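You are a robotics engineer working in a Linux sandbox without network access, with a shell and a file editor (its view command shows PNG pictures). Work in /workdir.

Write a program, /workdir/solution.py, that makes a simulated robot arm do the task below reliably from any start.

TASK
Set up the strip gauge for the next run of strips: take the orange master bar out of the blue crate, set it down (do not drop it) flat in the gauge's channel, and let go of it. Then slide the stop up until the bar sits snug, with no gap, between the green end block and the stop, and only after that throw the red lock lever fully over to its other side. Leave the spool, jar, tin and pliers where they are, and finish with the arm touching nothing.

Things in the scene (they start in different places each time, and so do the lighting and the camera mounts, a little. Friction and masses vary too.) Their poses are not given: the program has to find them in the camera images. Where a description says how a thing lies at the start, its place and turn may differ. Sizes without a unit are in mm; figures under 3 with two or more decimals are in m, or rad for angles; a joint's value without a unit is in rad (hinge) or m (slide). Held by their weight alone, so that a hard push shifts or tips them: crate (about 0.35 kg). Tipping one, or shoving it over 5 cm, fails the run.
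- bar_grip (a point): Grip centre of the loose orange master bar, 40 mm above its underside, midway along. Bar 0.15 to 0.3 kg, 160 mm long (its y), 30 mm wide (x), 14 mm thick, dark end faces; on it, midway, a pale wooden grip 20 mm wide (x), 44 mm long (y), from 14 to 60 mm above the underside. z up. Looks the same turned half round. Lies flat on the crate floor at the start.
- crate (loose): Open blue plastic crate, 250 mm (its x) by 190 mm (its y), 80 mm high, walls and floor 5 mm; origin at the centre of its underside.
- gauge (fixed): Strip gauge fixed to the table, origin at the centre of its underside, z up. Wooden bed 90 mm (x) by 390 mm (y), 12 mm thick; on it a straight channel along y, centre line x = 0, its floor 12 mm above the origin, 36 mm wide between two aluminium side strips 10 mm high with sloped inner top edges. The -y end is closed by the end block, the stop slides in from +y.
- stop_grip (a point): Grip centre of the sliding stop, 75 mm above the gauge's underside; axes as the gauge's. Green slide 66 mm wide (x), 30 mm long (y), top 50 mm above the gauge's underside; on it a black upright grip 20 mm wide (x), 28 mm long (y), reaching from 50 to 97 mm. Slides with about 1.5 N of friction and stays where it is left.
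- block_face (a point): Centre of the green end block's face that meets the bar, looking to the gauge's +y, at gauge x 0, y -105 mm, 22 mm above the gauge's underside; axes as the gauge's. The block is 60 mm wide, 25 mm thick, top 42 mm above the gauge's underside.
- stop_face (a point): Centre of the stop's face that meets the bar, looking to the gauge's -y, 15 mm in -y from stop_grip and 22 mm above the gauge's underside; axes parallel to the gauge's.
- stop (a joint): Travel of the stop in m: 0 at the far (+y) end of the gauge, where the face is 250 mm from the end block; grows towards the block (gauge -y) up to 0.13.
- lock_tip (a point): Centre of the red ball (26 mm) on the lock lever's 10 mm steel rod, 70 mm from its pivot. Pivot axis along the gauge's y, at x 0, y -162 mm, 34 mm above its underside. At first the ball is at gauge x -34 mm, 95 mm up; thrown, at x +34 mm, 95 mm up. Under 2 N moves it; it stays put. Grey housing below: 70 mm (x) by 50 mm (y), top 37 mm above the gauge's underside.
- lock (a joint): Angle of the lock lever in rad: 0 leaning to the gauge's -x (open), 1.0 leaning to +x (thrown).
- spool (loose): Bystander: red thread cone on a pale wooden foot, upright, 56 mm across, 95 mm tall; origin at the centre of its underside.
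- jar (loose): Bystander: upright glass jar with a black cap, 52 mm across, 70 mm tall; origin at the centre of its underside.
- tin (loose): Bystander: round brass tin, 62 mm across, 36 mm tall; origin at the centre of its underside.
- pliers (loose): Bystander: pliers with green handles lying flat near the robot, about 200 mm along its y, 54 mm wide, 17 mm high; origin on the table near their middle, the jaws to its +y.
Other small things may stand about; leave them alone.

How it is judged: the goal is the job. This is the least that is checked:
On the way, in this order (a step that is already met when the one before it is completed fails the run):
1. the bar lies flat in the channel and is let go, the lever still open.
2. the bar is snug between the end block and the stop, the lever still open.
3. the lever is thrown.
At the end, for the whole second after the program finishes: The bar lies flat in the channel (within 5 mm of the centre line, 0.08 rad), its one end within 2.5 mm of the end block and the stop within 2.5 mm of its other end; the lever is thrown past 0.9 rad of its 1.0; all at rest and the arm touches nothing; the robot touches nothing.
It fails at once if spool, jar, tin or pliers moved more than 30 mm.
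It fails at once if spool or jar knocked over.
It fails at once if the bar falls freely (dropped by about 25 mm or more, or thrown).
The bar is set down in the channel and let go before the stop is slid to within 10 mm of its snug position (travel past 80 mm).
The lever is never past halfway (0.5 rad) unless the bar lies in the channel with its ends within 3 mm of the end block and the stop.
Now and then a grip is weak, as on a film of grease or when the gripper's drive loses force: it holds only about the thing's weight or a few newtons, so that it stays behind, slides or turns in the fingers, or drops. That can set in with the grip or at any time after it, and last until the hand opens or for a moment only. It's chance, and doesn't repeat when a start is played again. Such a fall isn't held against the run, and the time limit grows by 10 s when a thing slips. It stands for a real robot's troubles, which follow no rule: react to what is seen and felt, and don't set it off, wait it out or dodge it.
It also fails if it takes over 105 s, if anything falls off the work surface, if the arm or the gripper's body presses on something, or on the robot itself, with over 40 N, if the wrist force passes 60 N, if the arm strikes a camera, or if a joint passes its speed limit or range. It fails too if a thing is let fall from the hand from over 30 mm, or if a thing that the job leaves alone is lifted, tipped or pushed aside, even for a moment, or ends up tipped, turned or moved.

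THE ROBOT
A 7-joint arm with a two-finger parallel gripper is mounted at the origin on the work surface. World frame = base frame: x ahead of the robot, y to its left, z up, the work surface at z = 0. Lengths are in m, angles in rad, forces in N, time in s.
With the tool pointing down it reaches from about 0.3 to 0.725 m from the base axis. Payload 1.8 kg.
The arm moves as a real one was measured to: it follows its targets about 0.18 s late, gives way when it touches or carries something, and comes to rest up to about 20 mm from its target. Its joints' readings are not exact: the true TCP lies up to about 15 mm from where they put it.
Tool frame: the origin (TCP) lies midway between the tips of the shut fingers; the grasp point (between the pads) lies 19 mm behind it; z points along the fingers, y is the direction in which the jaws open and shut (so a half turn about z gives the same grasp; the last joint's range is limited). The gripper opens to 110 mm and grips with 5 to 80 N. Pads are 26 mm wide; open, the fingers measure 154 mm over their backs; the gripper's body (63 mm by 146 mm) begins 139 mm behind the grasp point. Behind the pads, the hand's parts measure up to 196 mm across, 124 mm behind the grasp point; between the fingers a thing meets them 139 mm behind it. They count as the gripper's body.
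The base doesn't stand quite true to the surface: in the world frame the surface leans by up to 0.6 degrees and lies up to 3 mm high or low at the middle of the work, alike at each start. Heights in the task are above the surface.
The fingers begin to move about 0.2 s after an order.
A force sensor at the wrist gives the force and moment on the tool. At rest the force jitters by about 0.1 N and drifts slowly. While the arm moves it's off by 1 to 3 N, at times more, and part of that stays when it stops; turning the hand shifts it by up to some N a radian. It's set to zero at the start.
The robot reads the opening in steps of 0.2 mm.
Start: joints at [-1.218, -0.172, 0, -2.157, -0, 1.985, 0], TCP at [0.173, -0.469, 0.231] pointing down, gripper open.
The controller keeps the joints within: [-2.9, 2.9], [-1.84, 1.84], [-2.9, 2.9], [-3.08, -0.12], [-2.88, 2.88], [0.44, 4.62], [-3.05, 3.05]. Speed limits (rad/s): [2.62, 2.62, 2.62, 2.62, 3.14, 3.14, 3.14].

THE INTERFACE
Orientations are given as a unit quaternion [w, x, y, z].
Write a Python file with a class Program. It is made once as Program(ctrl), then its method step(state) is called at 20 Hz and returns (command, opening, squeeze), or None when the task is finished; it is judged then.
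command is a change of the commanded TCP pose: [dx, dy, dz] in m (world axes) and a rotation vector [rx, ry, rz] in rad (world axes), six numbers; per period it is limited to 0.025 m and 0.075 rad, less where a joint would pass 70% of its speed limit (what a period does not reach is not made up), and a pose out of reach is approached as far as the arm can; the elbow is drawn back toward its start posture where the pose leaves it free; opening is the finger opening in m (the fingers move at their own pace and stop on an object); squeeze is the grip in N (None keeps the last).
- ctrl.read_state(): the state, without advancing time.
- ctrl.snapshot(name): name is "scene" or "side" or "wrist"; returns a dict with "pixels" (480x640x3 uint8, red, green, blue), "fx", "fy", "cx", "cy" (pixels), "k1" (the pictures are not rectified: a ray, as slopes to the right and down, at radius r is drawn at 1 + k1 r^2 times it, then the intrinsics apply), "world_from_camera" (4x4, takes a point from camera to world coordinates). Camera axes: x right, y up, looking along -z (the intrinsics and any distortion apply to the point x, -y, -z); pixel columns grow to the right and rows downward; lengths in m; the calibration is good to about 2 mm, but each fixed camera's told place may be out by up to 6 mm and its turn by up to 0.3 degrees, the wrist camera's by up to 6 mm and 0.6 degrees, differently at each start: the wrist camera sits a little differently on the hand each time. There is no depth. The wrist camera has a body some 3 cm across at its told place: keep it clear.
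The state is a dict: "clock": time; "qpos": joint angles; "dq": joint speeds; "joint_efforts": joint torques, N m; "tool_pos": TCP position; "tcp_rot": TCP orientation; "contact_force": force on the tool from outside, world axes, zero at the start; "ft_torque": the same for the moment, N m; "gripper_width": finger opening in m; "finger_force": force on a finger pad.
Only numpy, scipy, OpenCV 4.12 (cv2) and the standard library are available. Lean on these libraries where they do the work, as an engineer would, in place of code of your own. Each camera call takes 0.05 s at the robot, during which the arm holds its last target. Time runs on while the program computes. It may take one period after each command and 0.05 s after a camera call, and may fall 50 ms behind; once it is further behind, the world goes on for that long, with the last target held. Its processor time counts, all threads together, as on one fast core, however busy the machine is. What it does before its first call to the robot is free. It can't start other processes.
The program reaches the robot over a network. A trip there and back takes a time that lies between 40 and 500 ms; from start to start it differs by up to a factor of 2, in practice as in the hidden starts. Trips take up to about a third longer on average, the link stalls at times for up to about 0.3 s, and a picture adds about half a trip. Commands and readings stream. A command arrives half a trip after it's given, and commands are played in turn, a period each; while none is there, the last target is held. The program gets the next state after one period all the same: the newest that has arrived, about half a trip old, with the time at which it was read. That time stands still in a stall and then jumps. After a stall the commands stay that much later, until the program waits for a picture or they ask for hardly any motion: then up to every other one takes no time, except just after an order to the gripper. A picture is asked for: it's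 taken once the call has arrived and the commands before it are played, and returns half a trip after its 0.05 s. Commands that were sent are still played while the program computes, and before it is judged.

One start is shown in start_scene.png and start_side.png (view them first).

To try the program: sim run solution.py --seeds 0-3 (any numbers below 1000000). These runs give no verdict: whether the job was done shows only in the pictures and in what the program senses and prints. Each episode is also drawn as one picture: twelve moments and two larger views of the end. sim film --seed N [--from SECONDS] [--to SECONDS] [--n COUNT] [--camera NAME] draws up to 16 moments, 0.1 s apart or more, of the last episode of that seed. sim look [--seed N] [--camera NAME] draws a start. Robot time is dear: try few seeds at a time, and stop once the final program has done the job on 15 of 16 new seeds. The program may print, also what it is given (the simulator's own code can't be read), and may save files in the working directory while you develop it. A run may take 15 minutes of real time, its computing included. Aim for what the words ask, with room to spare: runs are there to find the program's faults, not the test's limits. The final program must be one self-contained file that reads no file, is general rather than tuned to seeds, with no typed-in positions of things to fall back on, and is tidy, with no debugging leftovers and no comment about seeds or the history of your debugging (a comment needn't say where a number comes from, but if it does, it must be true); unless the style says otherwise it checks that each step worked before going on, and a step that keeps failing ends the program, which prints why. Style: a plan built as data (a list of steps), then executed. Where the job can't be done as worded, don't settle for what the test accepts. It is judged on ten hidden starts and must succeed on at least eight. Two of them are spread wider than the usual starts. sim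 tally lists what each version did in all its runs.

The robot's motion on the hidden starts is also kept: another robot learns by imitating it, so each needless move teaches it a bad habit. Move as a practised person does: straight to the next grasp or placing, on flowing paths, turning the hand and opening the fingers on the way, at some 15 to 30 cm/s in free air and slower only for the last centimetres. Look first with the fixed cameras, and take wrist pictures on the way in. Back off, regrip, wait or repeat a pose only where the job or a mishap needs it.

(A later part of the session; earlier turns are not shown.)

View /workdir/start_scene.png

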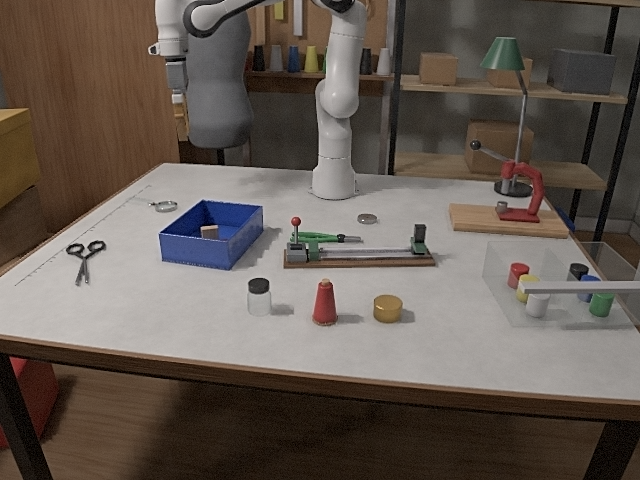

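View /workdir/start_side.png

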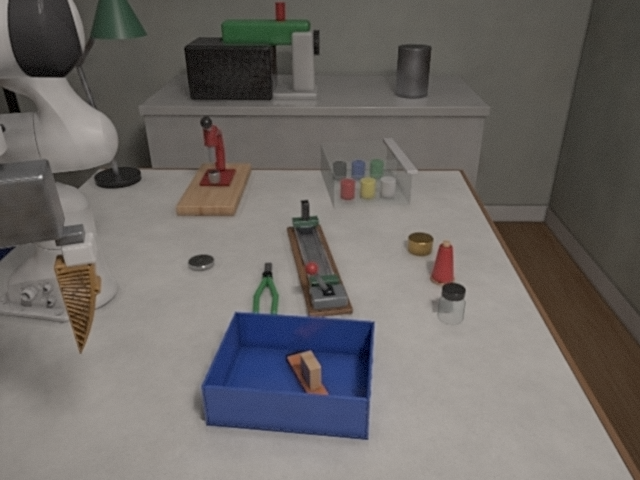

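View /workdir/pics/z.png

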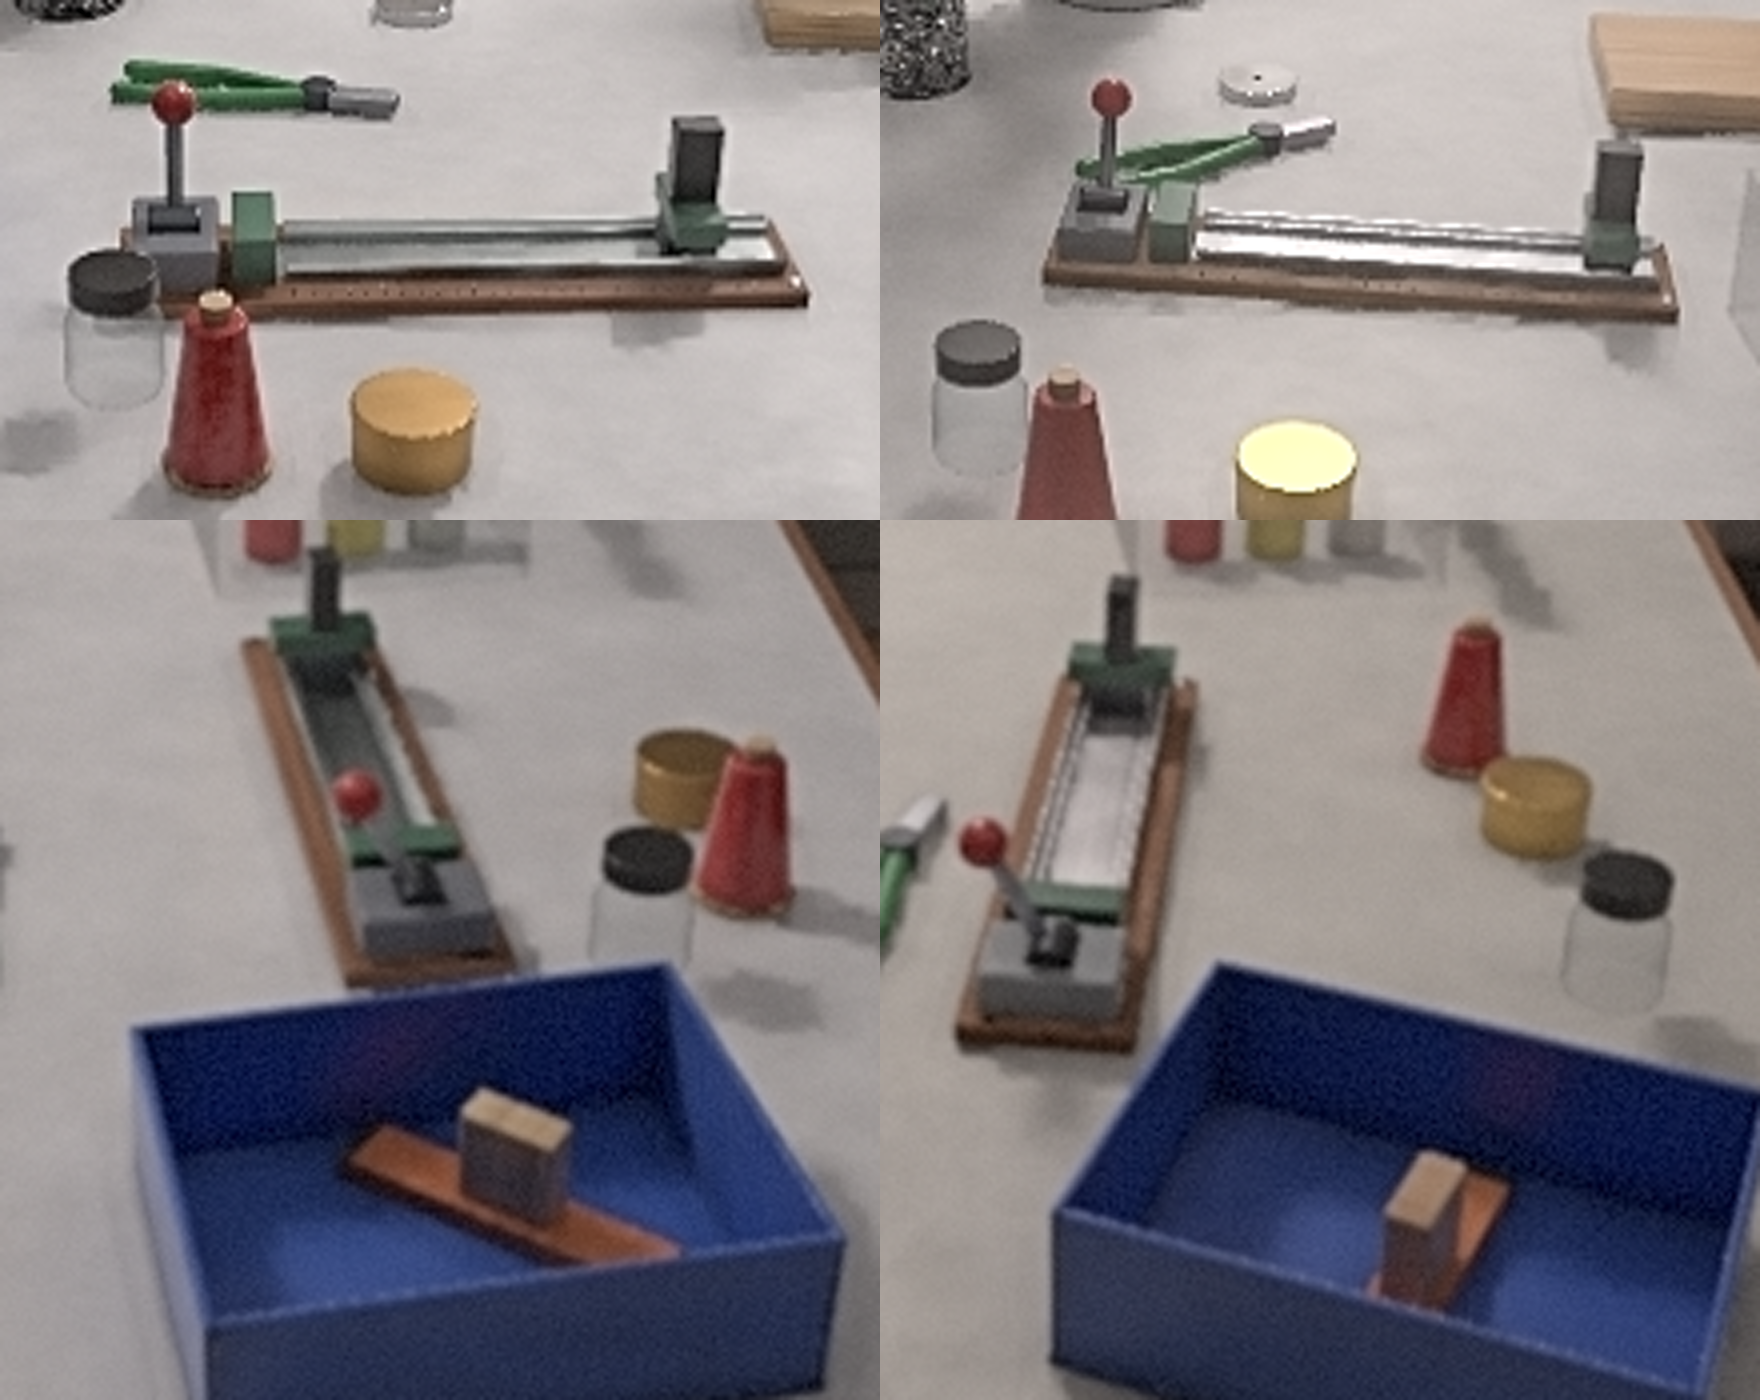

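```bash
cd /workdir; cat > dev/vis0.py <<'E'
import cv2, numpy as np
from scipy.optimize import minimize
from scipy.spatial.transform import Rotation
cv2.setNumThreads(1)
def pose(x, y, z, yaw):
    T = np.eye(4); c, s = np.cos(yaw), np.sin(yaw)
    T[:2, :2] = [[c, -s], [s, c]]; T[:3, 3] = x, y, z
    return T
def apply(T, p): return np.asarray(p, float) @ T[:3, :3].T + T[:3, 3]
def corners(lo, hi):
    return np.array([[x, y, z] for x in (lo[0], hi[0]) for y in (lo[1], hi[1]) for z in (lo[2], hi[2])])
class View:
    def __init__(s, shot, fix=np.eye(4)):
        s.K = np.array([[shot['fx'], 0, shot['cx']], [0, shot['fy'], shot['cy']], [0, 0, 1]])
        s.k1 = shot['k1']
        s.place(np.array(shot['world_from_camera']) @ fix)
        rgb = cv2.GaussianBlur(shot['pixels'].astype(np.float32), (0, 0), 0.8)
        few = rgb[::6, ::6].reshape(-1, 3)
        lum = few.mean(1)
        grey = few[(np.ptp(few, axis=1) < 0.2 * lum) & (lum > np.percentile(lum, 50))]
        s.rgb = rgb / np.median(grey, axis=0).astype(np.float32)
        s.hsv = cv2.cvtColor(s.rgb, cv2.COLOR_RGB2HSV)
    def place(s, T):
        s.T = T; s.inv = np.linalg.inv(T); s.eye = T[:3, 3]
    def project(s, p):
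        c = apply(s.inv, p)
        u = c[..., :2] * [1, -1] / np.maximum(-c[..., 2:], 1e-3)
        r2 = np.minimum((u * u).sum(-1, keepdims=True), 1.5)
        return u * (1 + s.k1 * r2) * np.diag(s.K)[:2] + s.K[:2, 2]
    def rays(s, px):
        u = cv2.undistortPoints(np.asarray(px, float).reshape(-1, 1, 2), s.K, np.array([s.k1, 0, 0, 0]))[:, 0]
        return np.c_[u[:, 0], -u[:, 1], -np.ones(len(u))] @ s.T[:3, :3].T
    def on_plane(s, px, z):
        d = s.rays(px)
        return s.eye + d * (z - s.eye[2]) / d[:, 2:]
    def mask(s, name):
        lo, hi, sat, val = COLOURS[name]
        h, sa, v = cv2.split(s.hsv)
        return (((h - lo) % 360 < (hi - lo) % 360) & (sa > sat) & (v > val)).astype(np.uint8)
COLOURS = dict(blue=(205, 255, .35, .08), red=(340, 10, .5, .2), green=(105, 175, .2, .1), wood=(10, 45, .28, .12))
def blobs(m, least):
    n, lab, st, cen = cv2.connectedComponentsWithStats(m)
    return [(lab, i, st[i], cen[i]) for i in np.argsort(-st[:, 4]) if i and st[i, 4] >= least]
def sample(img, px):
    px = np.asarray(px, np.float32)
    return cv2.remap(img, px[..., 0], px[..., 1], cv2.INTER_LINEAR)
def fill(img, px, val=1):
    cv2.fillConvexPoly(img, cv2.convexHull(np.round(px * 16).astype(np.int32)), val, shift=4)
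CR = corners((-.125, -.095, 0), (.125, .095, .08))
def find_crate(views):
    ang = np.linspace(0, 2 * np.pi, 36, endpoint=False); dirs = np.array([np.cos(ang), np.sin(ang)])
    outl = []; 
    for v in views:
        m = cv2.morphologyEx(v.mask('blue'), cv2.MORPH_OPEN, np.ones((3, 3)))
        lab, i, st, cen = blobs(m, 1000)[0]
        outl.append((cv2.findNonZero((lab == i).astype(np.uint8))[:, 0] @ dirs).max(0))
        c = v.on_plane(cen, .04)[0]
    from scipy.optimize import least_squares
    def res(p):
        P = apply(pose(p[0], p[1], 0, p[2]), CR)
        return np.concatenate([(v.project(P) @ dirs).max(0) - o for v, o in zip(views, outl)])
    b = min((least_squares(res, [c[0], c[1], a], loss='soft_l1', f_scale=2, x_scale=[.01,.01,.1],max_nfev=15) for a in (-.8, 0, .8, 1.6)), key=lambda r: r.cost)
    return pose(b.x[0], b.x[1], 0, b.x[2]), np.abs(b.fun).mean()
def grid(lo, hi, n):
    return np.stack(np.meshgrid(*[np.linspace(a, b, k) for a, b, k in zip(lo, hi, n)]), -1).reshape(-1, 3)
def find_gauge(views):
    parts = dict(wood=np.vstack([grid((-.04, -.1, .012), (.04, .185, .012), (2, 16, 1))]),
                 green=np.vstack([grid((-.022, -.117, .042), (.022, -.117, .042), (5, 1, 1))]),
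                 red=np.array([[-.034, -.162, .095]]))
    maps = [{k: cv2.GaussianBlur(v.mask(k).astype(np.float32), (0, 0), 2) for k in parts} for v in views]
    def score(Ts, which):
        tot = 0
        for i in which:
            for k, P in parts.items():
                W = np.einsum('nij,pj->npi', Ts[:, :3, :3], P) + Ts[:, None, :3, 3]
                tot = tot + sample(maps[i][k], views[i].project(W)).mean(1) * (2 if k == 'wood' else 1)
        return tot
    c = []
    for v in views:
        for lab, i, st, cen in blobs(v.mask('red'), 25):
            if st[4] < 400:
                b = v.on_plane(cen, .095)[0]
                for a in np.arange(-np.pi, np.pi, .03):
                    T = pose(b[0], b[1], 0, a) @ pose(.034, .162, 0, 0); c.append(T)
    c = np.array(c); sc = score(c, (0, 1)); T = c[np.argmax(sc)]
    r = minimize(lambda p: -score((T @ pose(p[0], p[1], 0, p[2] * 5))[None], (0, 1))[0], np.zeros(3), method='Nelder-Mead',
                 options=dict(initial_simplex=np.vstack([np.zeros(3), np.eye(3) * .004]), xatol=5e-4, fatol=1e-2))
    return T @ pose(r.x[0], r.x[1], 0, r.x[2] * 5), -r.fun
BAR = [corners((-.015, -.08, 0), (.015, .08, .014)), corners((-.01, -.022, .014), (.01, .022, .06))]
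def find_bar(v, C):
    win = np.zeros((480, 640), np.uint8)
    fill(win, v.project(apply(C, grid((-.117, -.087, .08), (.117, .087, .08), (2, 2, 1)))))
    x, y, w, h = cv2.boundingRect(win)
    seen = ((v.rgb[..., 0] > .8 * v.rgb[..., 2]) & (win > 0))[y:y+h, x:x+w].astype(np.uint8)
    win = win[y:y+h, x:x+w]
    seen = cv2.morphologyEx(seen, cv2.MORPH_OPEN, np.ones((3, 3)))
    lab, i, st, cen = blobs(seen, 100)[0]
    seen = (lab == i).astype(np.uint8)
    def cost(p):
        m = np.zeros_like(seen); T = pose(p[0], p[1], .005, p[2] * 10)
        for b in BAR: fill(m, v.project(apply(T, b)) - (x, y))
        return cv2.countNonZero((m & win) ^ seen) / st[4]
    c = [[*v.on_plane(cen + (x, y), z)[0, :2], a / 10] for z in (.015, .03, .045, .06) for a in np.arange(0, np.pi, .15)]
    c.sort(key=cost)
    r = min((minimize(cost, p, method='Nelder-Mead', options=dict(initial_simplex=p + np.vstack([np.zeros(3), np.eye(3) * .008]), xatol=5e-4, fatol=1e-2)) for p in c[:3]), key=lambda r: r.fun)
    return pose(r.x[0], r.x[1], .005, r.x[2] * 10), r.fun
def yaw_of(T): return np.arctan2(T[1, 0], T[0, 0])
E
cat > dev/t0.py <<'E'
import pickle,glob,time
from vis0 import *
np.set_printoptions(precision=3,suppress=True)
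ims=[]
def box(im,v,T,P,col):
    px=v.project(apply(T,P))
    for i in range(8):
        for k in (1,2,4):
            if not i&k: cv2.line(im,tuple(np.round(px[i]).astype(int)),tuple(np.round(px[i|k]).astype(int)),col)
for f in sorted(glob.glob('data/snap*')):
    d=pickle.load(open(f,'rb')); t=time.time()
    V=[View(d['scene']),View(d['side'])]; t0=time.time()
    C,e=find_crate(V);t1=time.time(); G,s=find_gauge(V);t2=time.time(); B,b=find_bar(V[1],C)
    print(C[:2,3],round(yaw_of(C),2),round(e,2),'G',G[:2,3],round(yaw_of(G),2),round(s,2),'B',(np.linalg.inv(C)@B)[:2,3],round(yaw_of(B),2),round(b,2),np.diff([t,t0,t1,t2,time.time()]))
    im=d['side']['pixels'][...,::-1].copy()
    box(im,V[1],C,CR,(0,255,255));[box(im,V[1],B,p,(0,255,0)) for p in BAR];box(im,V[1],G,corners((-.045,-.195,0),(.045,.195,.012)),(255,0,255))
    ims.append(im[160:,200:520])
cv2.imwrite('pics/z.png',cv2.resize(np.vstack([np.hstack(ims[:4]),np.hstack(ims[4:])]),None,fx=1.4,fy=1.4))
E
python3 dev/t0.py
```

View /workdir/pics/z.png

```text
[ 0.639 -0.229] 0.19 2.7 G [0.623 0.17 ] 0.14 3.09 B [0.029 0.011] 0.93 0.12 [0.047 0.064 0.14  0.036]
[ 0.468 -0.119] 0.15 2.76 G [ 1.131 -0.193] 1.19 3.54 B [0.013 0.001] 0.31 0.06 [0.025 0.046 0.138 0.038]
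[ 0.543 -0.219] -0.08 2.73 G [ 1.149 -0.164] 0.91 3.92 B [-0.005  0.002] 2.79 0.07 [0.019 0.051 0.131 0.023]
[ 0.659 -0.252] -0.34 3.33 G [0.889 0.139] -1.27 2.7 B [ 0.007 -0.009] 2.72 0.08 [0.015 0.034 0.104 0.022]
[ 0.624 -0.173] -0.15 2.38 G [0.967 0.142] -1.81 3.32 B [-0.035 -0.026] 2.72 0.44 [0.012 0.036 0.122 0.025]
[ 0.539 -0.31 ] 0.08 3.1 G [0.117 0.627] -1.67 2.15 B [0.001 0.072] 1.59 0.09 [0.013 0.035 0.103 0.039]
[ 0.468 -0.249] -0.34 2.29 G [ 1.133 -0.166] 1.1 3.45 B [0.003 0.007] 1.56 0.09 [0.024 0.059 0.135 0.043]
[ 0.555 -0.315] -0.07 16.74 G [ 0.926 -0.075] -1.28 3.01 B [-0.049 -0.01 ] 0.29 0.04 [0.017 0.059 0.121 0.033]
```

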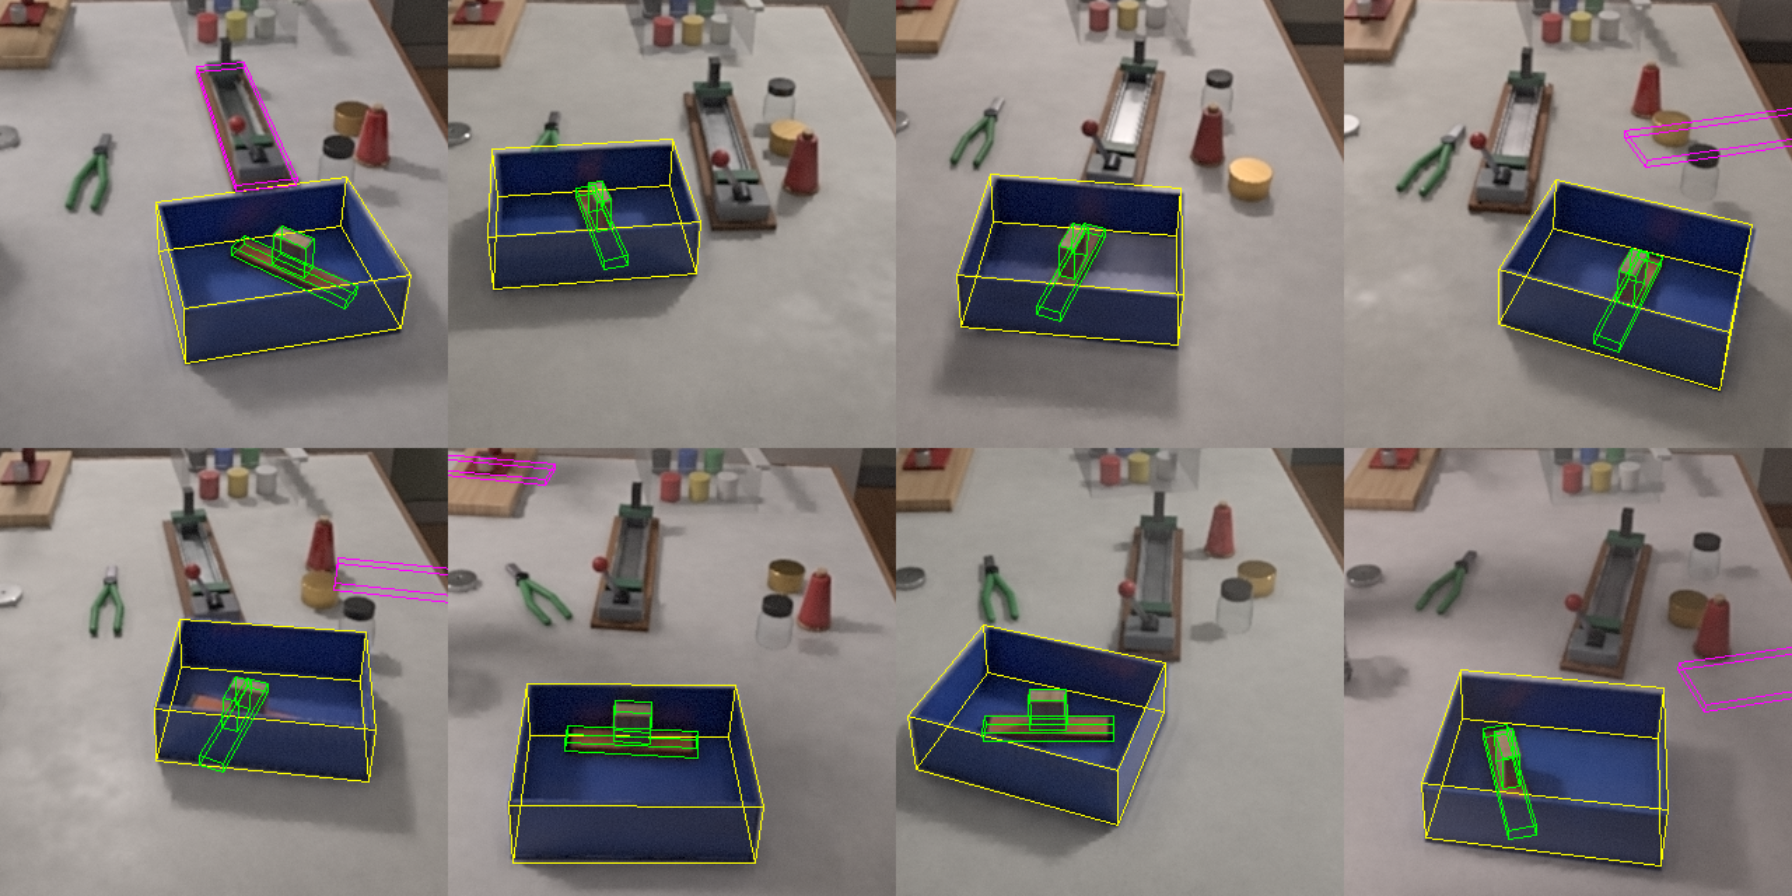

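```bash
cd /workdir; rm pics/look_*; time (for s in $(seq 8 37); do sim look --seed $s --camera side; done) | tail -1; python3 - <<'E'
import cv2,glob,numpy as np,re
fs=sorted(glob.glob('pics/look_*'),key=lambda f:int(re.findall(r'\d+',f)[0]))
ims=[cv2.imread(f)[160:,190:550] for f in fs]
for i,m in enumerate(ims): cv2.putText(m,str(i+8),(5,20),0,.7,(0,0,255),2)
cv2.imwrite('pics/z.png',np.vstack([np.hstack(ims[i:i+6]) for i in range(0,30,6)]))
E
```

View /workdir/pics/z.png

```text
picture: /workdir/pics/look_32.png

real	1m41.936s
user	0m1.110s
sys	0m0.316s
```

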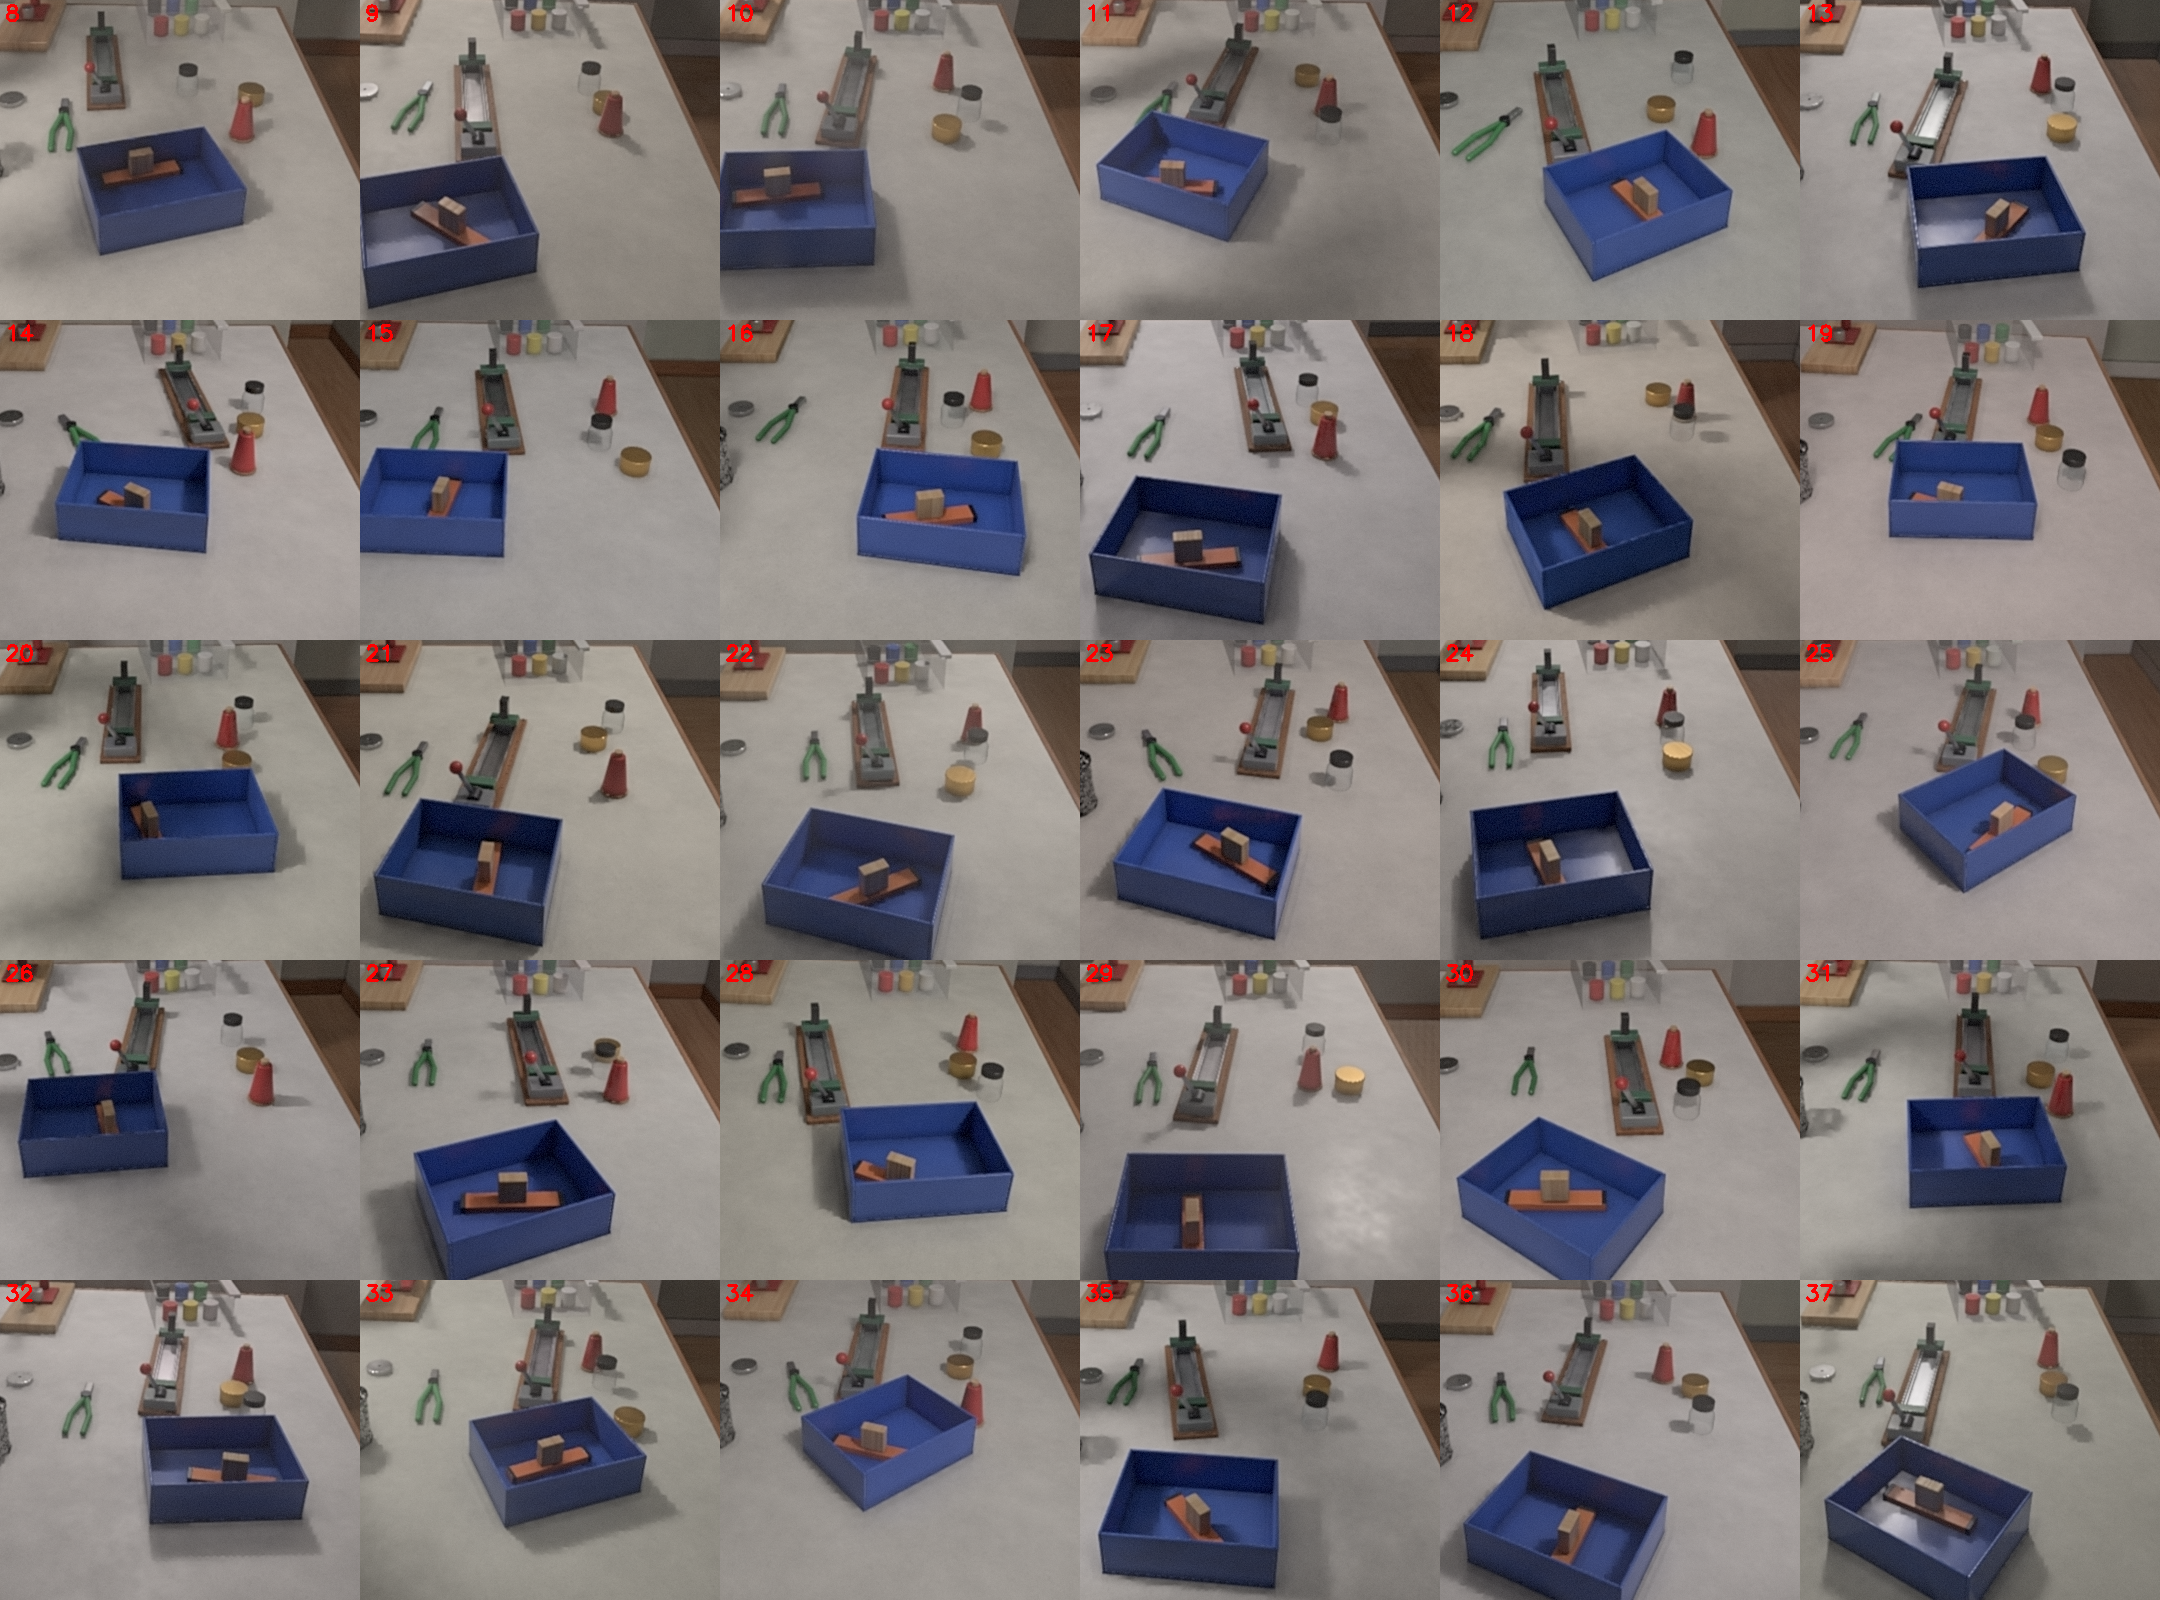

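```bash
cd /workdir; python3 - <<'E'
s=open('dev/vis0.py').read()
s=s.replace("""        tot = 0
""","""        tot = 1
""").replace("tot = tot + sample(maps[i][k], views[i].project(W)).mean(1) * (2 if k == 'wood' else 1)","tot = tot * (0.1 + sample(maps[i][k], views[i].project(W)).mean(1))")
s=s.replace("fatol=1e-2))\n    return T @","fatol=1e-3))\n    return T @")
i=s.index("def find_bar"); j=s.index("def yaw_of")
s=s[:i]+'''def find_bar(v, C):
    win = np.zeros((480, 640), np.uint8)
    fill(win, v.project(apply(C, grid((-.12, -.09, .08), (.12, .09, .08), (2, 2, 1)))))
    x, y, w, h = cv2.boundingRect(win)
    win = win[y:y+h, x:x+w]; rgb = v.rgb[y:y+h, x:x+w]
    seen = (rgb[..., 0] > 1.2 * rgb[..., 2]).astype(np.uint8) & win
    n = seen.sum(); cen = cv2.findNonZero(seen)[:, 0].mean(0)
    def cost(p):
        m = np.zeros_like(seen); T = pose(p[0], p[1], .005, p[2] * 10)
        a, b = [v.project(apply(T, b)) - (x, y) for b in BAR]
        fill(m, a, 2); fill(m, a[1::2], 1); fill(m, b, 2); fill(m, b[1::2], 1)
        return np.count_nonzero((m * win) == 1 - seen) / n - np.count_nonzero(0) if 0 else (np.count_nonzero((m * win == 1) > seen) + np.count_nonzero((m == 0) & (seen > 0))) / n
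    c = [[*v.on_plane(cen + (x, y), z)[0, :2], a / 10] for z in (.015, .03, .045, .06) for a in np.arange(0, np.pi, .15)]
    c.sort(key=cost)
    r = min((minimize(cost, p, method='Nelder-Mead', options=dict(initial_simplex=p + np.vstack([np.zeros(3), np.eye(3) * .012]), xatol=5e-4, fatol=1e-2)) for p in c[:6]), key=lambda r: r.fun)
    return pose(r.x[0], r.x[1], .005, r.x[2] * 10), r.fun
'''+s[j:]
open('dev/vis0.py','w').write(s)
E
sed -i 's/find_crate(V)/find_crate(V[1:])/' dev/t0.py; python3 dev/t0.py
```

```text
[ 0.639 -0.229] 0.17 3.04 G [0.624 0.17 ] 0.14 0.01 B [0.029 0.005] 0.94 0.07 [0.03  0.034 0.146 0.058]
[ 0.469 -0.117] 0.13 3.37 G [0.668 0.088] 0.04 0.01 B [ 0.01  -0.009] 0.25 0.06 [0.022 0.031 0.145 0.061]
[ 0.544 -0.218] -0.1 3.23 G [0.618 0.137] -0.15 0.0 B [-0.006 -0.011] 2.88 0.06 [0.018 0.03  0.126 0.058]
[ 0.663 -0.25 ] -0.35 2.87 G [ 0.3   -0.026] 1.62 0.0 B [ 0.004 -0.019] 2.71 0.12 [0.018 0.033 0.143 0.064]
[ 0.626 -0.166] -0.16 2.38 G [0.551 0.201] 0.1 0.01 B [-0.015 -0.031] 1.18 0.24 [0.018 0.029 0.159 0.064]
[ 0.538 -0.305] 0.06 2.52 G [0.507 0.202] -0.02 0.0 B [-0.001  0.065] 1.59 0.1 [0.02  0.034 0.116 0.06 ]
[ 0.47  -0.248] -0.35 2.65 G [ 1.142 -0.155] 1.01 0.0 B [0.001 0.001] 1.56 0.11 [0.021 0.034 0.126 0.06 ]
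[ 0.564 -0.304] -0.19 5.98 G [ 0.923 -0.08 ] -1.29 0.0 B [-0.056 -0.034] 0.21 0.07 [0.018 0.03  0.091 0.047]
```

```bash
cd /workdir; cat > dev/t1.py <<'E'
import pickle,glob,time
from vis0 import *
ims=[]
for f in sorted(glob.glob('data/snap*')):
    d=pickle.load(open(f,'rb')); row=[]
    for n in ('scene','side'):
        v=View(d[n]); im=(np.clip(v.rgb,0,1.3)[...,::-1]*120).astype(np.uint8)
        for k,c in dict(blue=(255,0,0),red=(0,0,255),green=(0,255,0),wood=(0,200,255)).items(): im[v.mask(k)>0]=c
        row.append(im[180:350,100:500] if n=='scene' else im[170:480,170:570])
    ims.append(np.vstack(row))
cv2.imwrite('pics/z.png',cv2.resize(np.vstack([np.hstack(ims[:4]),np.hstack(ims[4:])]),None,fx=1.2,fy=1.2))
d=pickle.load(open(sorted(glob.glob('data/snap*'))[0],'rb'))
np.set_printoptions(precision=2,suppress=True)
v=View(d['side'])
for p in [(369,248),(380,260),(360,208),(355,250),(360,235),(400,328),(430,355),(408,342),(360,370),(400,395),(400,310)]: print(p,v.hsv[p[1],p[0]],d['side']['pixels'][p[1],p[0]])
v=View(d['scene'])
for p in [(293,245),(313,272),(313,285),(423,274),(380,294),(380,297),(200,300)]: print(p,v.hsv[p[1],p[0]],d['scene']['pixels'][p[1],p[0]])
E
python3 dev/t1.py
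```

View /workdir/pics/z.png

```text
(369, 248) [0.16 0.57 0.81] [120  50  49]
(380, 260) [151.21   0.17   0.64] [80 93 84]
(360, 208) [145.97   0.17   0.4 ] [55 63 57]
(355, 250) [21.29  0.39  0.83] [118  84  67]
(360, 235) [139.     0.04   0.43] [59 59 57]
(400, 328) [33.02  0.23  1.14] [170 147 124]
(430, 355) [4.61 0.33 0.83] [128  87  82]
(408, 342) [283.01   0.14   0.37] [54 47 54]
(360, 370) [224.41   0.57   0.97] [ 57  75 131]
(400, 395) [225.16   0.51   0.54] [42 50 78]
(400, 310) [228.63   0.76   0.44] [12 20 58]
(293, 245) [0.61 0.6  0.64] [112  43  42]
(313, 272) [144.96   0.23   0.71] [ 94 120 102]
(313, 285) [139.97   0.19   0.41] [56 68 59]
(423, 274) [146.11   0.17   0.51] [77 90 81]
(380, 294) [20.13  0.33  0.64] [112  84  71]
(380, 297) [18.97  0.27  0.49] [70 52 44]
(200, 300) [225.22   0.52   0.61] [ 49  61 101]
```

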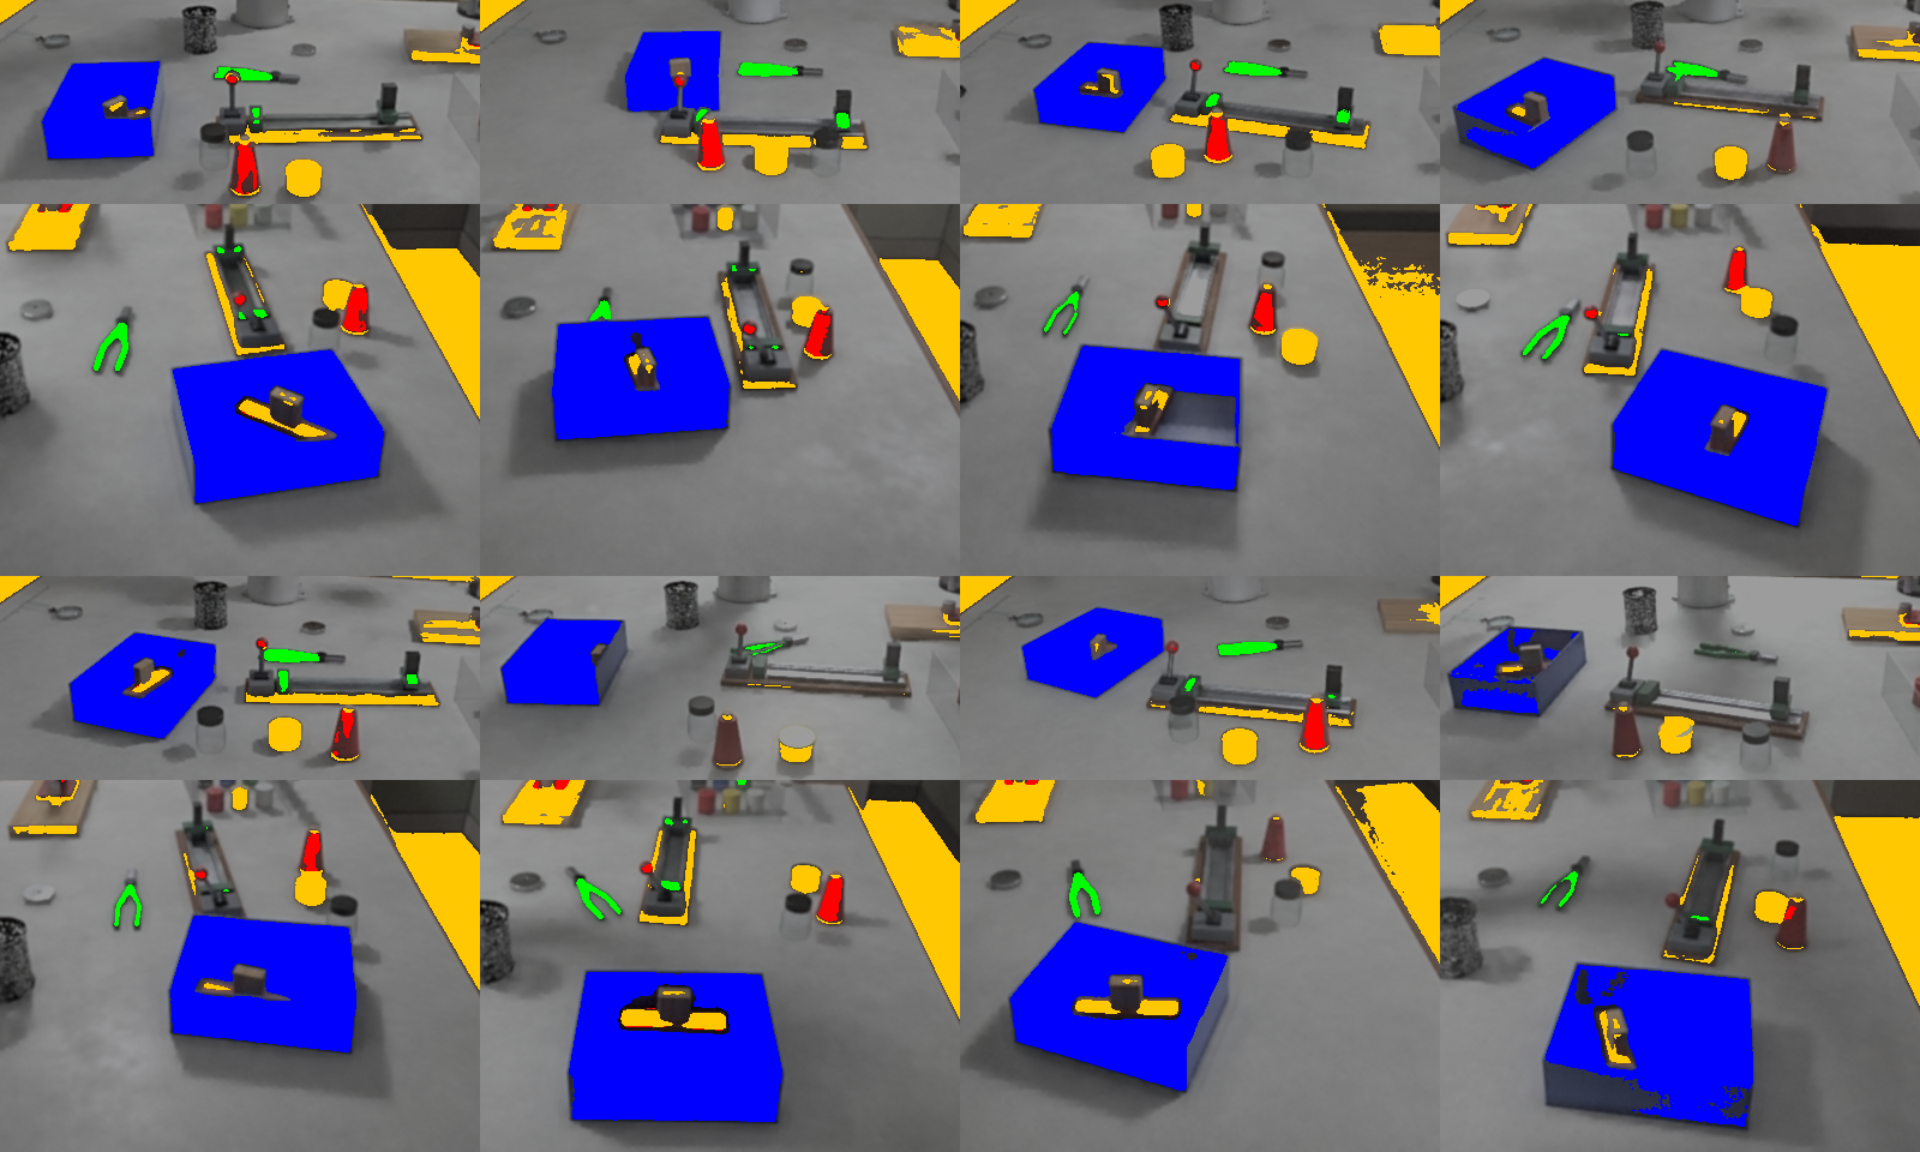

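```bash
cd /workdir; sed -i 's/^COLOURS = .*/COLOURS = dict(blue=(200, 260, .16, .05), red=(335, 9, .27, .2), green=(105, 180, .08, .1), wood=(9, 40, .12, .12))/' dev/vis0.py; python3 dev/t0.py;  python3 dev/t1.py >/dev/null
```

View /workdir/pics/z.png

```text
[ 0.639 -0.231] 0.18 1.65 G [0.621 0.17 ] 0.15 0.22 B [0.029 0.007] 0.96 0.08 [0.025 0.027 0.139 0.041]
[ 0.469 -0.12 ] 0.13 2.03 G [0.663 0.086] 0.05 0.18 B [ 0.01  -0.006] 0.25 0.07 [0.023 0.029 0.158 0.068]
[ 0.544 -0.222] -0.1 1.89 G [0.619 0.136] -0.17 0.05 B [-0.006 -0.007] 2.89 0.07 [0.023 0.042 0.173 0.073]
[ 0.662 -0.253] -0.36 1.59 G [0.513 0.103] -0.1 0.26 B [ 0.006 -0.016] 2.77 0.14 [0.019 0.044 0.159 0.081]
[ 0.626 -0.168] -0.17 1.06 G [0.547 0.202] 0.13 0.33 B [-0.016 -0.029] 1.17 0.25 [0.016 0.03  0.139 0.069]
[ 0.538 -0.307] 0.07 1.33 G [0.509 0.207] -0.02 0.4 B [-0.     0.067] 1.59 0.1 [0.014 0.03  0.15  0.06 ]
[ 0.471 -0.25 ] -0.36 0.88 G [0.629 0.099] -0.12 0.38 B [-0.002  0.002] 1.56 0.11 [0.022 0.035 0.156 0.068]
[ 0.555 -0.319] -0.07 1.53 G [0.638 0.082] -0.19 0.28 B [-0.049 -0.011] 0.26 0.09 [0.016 0.037 0.169 0.069]
```

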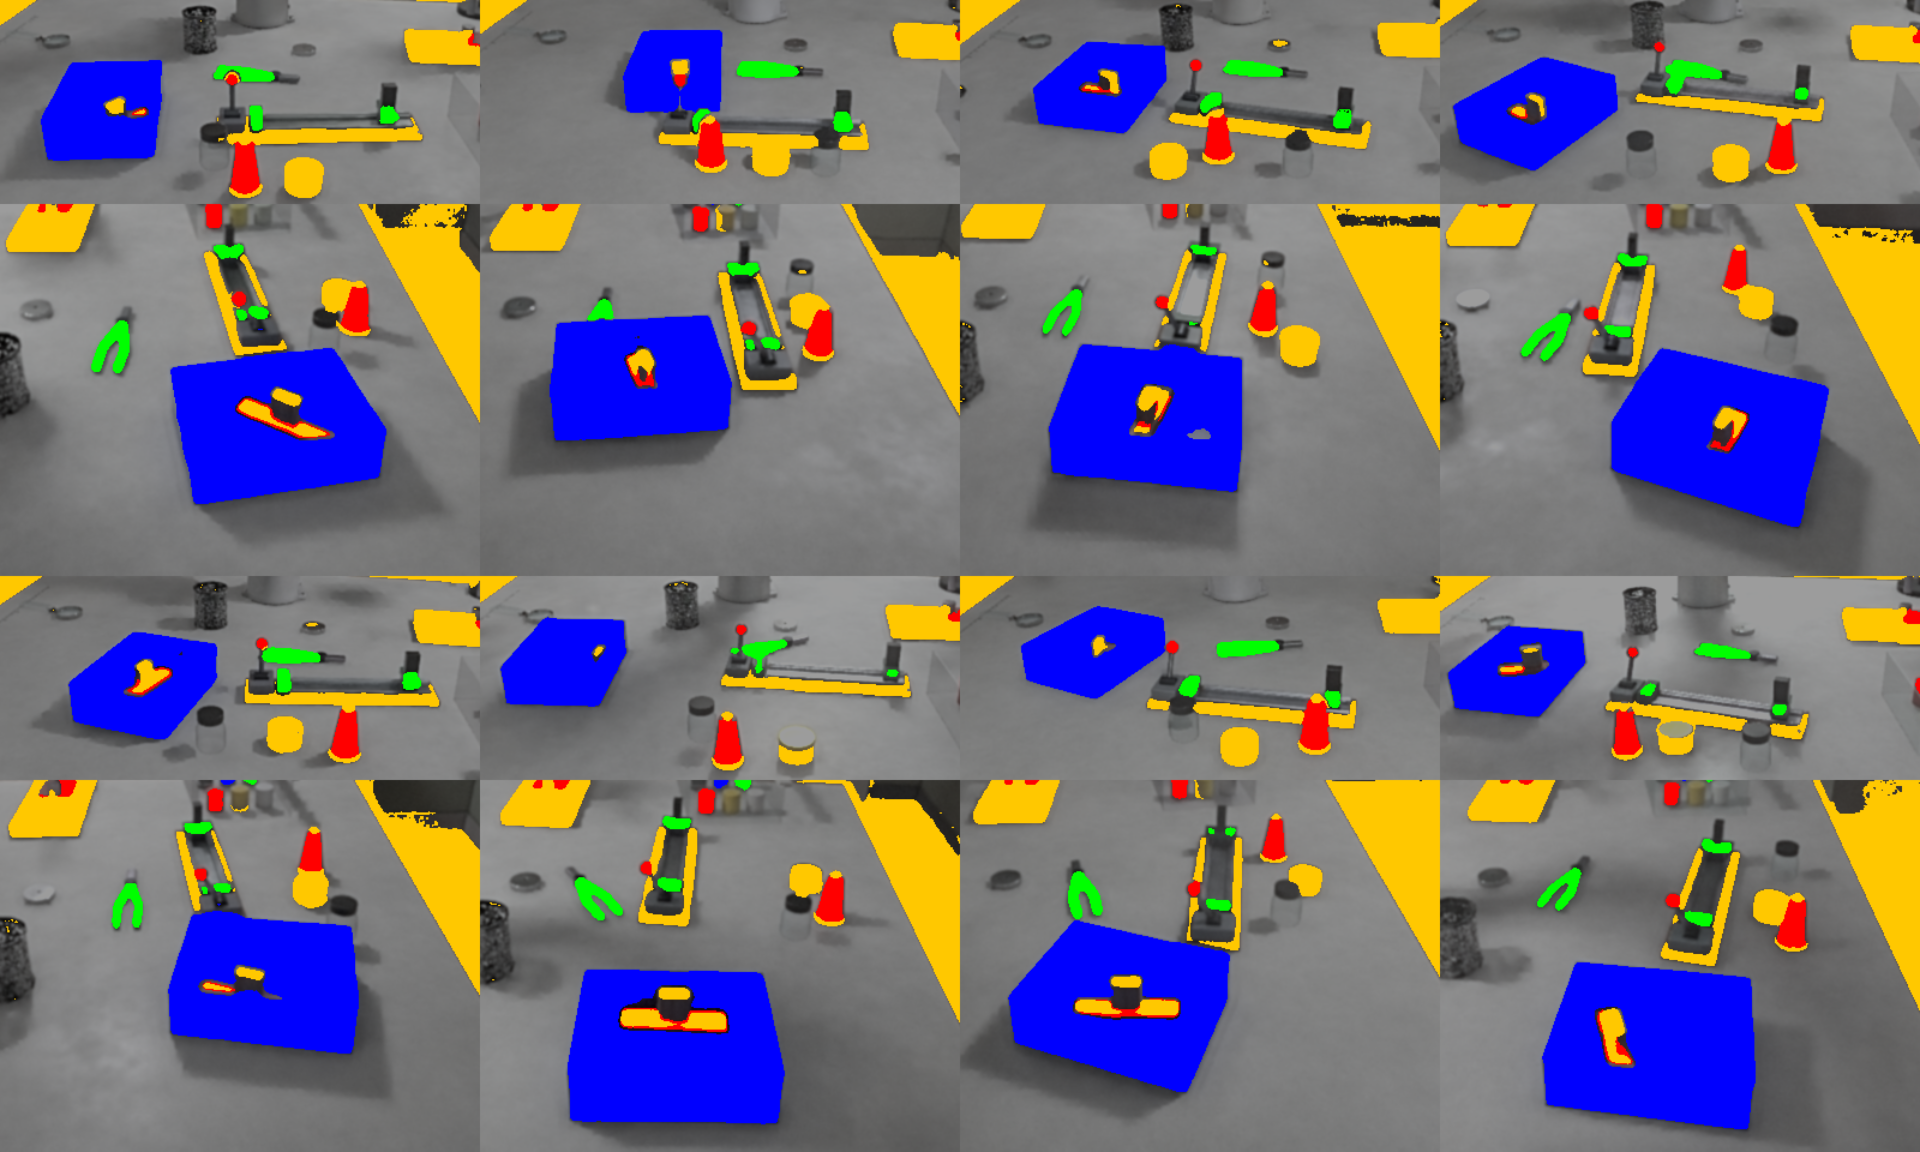

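```bash
cd /workdir; cat > dev/ex_body.py <<'E'
import pickle, time
class Program:
    def __init__(s, ctrl):
        s.c=ctrl; s.g=s.run(); s.log=[]; s.pics=[]; s.open=.11
    def step(s, st):
        s.st=st
        r=next(s.g,None)
        if r is None:
            n='/workdir/data/ex_%d.pkl'%(time.time_ns()%10**6); print(n)
            pickle.dump(dict(log=s.log,pics=s.pics,C=s.C,G=s.G,B=s.B),open(n,'wb')); return None
        d=r-s.cmd; s.cmd=r; s.log.append((r.copy(),st,s.open))
        return [*d[:3],0,0,d[3]],s.open,20
    def pic(s,n,tag):
        p=s.c.snapshot(n); s.pics.append((tag,p,s.c.read_state(),len(s.log))); return p
    def go(s,t,v=.25,wait=1.):
        a=s.cmd.copy(); t=np.array(t); T=max(np.linalg.norm((t-a)[:3])/v*1.5,abs(t-a)[3]/1.2*1.5,.3); n=int(T*20)+1
        for i in range(1,n+1):
            u=i/n; yield a+(t-a)*(3*u*u-2*u**3)
        for i in range(int(wait*20)): yield t
    def run(s):
        V=[View(s.pic(n,n)) for n in ('scene','side')]; s.pic('wrist','start')
        s.C,_=find_crate(V[1:]); s.G,_=find_gauge(V); s.B,_=find_bar(V[1],s.C)
        q=s.st['tcp_rot']; R=Rotation.from_quat(q,scalar_first=True).as_matrix()
        s.cmd=np.r_[s.st['tool_pos'],yaw_of(R)]
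        g=yaw_of(s.G)-np.pi/2; b=yaw_of(s.B)+np.pi/2; b=(b-g+np.pi/2)%np.pi-np.pi/2+g
        s.open=.045
        yield from s.go([*s.B[:2,3],.14,b],wait=0); s.pic('wrist','bar0')
        yield from s.go([*s.B[:2,3],.14,b],wait=.6); s.pic('wrist','bar1')
        yield from s.go([*s.B[:2,3],.11,b],v=.05); s.pic('wrist','bar2')
        yield from s.go([*s.B[:2,3],.19,b],wait=0); s.open=.02
        G=lambda x,y,z,a=0: [*apply(s.G,[x,y,z]),g+a]
        yield from s.go(G(0,-.015,.16)); s.pic('wrist','g0')
        yield from s.go(G(0,-.015,.08),v=.1); s.pic('wrist','g1')
        yield from s.go(G(.015,-.015,.08),v=.015,wait=.5)
        yield from s.go(G(0,-.015,.08),v=.015,wait=.5)
        yield from s.go(G(0,0.0,.08),v=.015,wait=.5)
        yield from s.go(G(0,0.0,.08,.05),wait=.7); s.pic('wrist','g2')
        yield from s.go(G(0,0.0,.14),wait=0); s.open=.045
        yield from s.go(G(0,.16,.14)); s.pic('wrist','stop')
        yield from s.go(G(0,-.1,.15)); s.pic('wrist','lever')
E
cat dev/vis0.py dev/ex_body.py > dev/ex.py; sim run dev/ex.py --seeds 8-9
```

```text
seed 8: ran (29.84 s, 0.12 s of it while the program computed)
  peaks (forces smoothed over 0.04 s; joint_speed as a share of its limit): {'wrist_N': 2.1, 'joint_speed': 0.41}
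  printed:
    /workdir/data/ex_788691.pkl
seed 9: ran (28.71 s, 0.14 s of it while the program computed)
  peaks (forces smoothed over 0.04 s; joint_speed as a share of its limit): {'wrist_N': 2.12, 'joint_speed': 0.32}
  printed:
    /workdir/data/ex_479468.pkl
seed 8 drawn, picture: /workdir/pics/film_10_8.png
seed 9 drawn, picture: /workdir/pics/film_10_9.png
2 run
```

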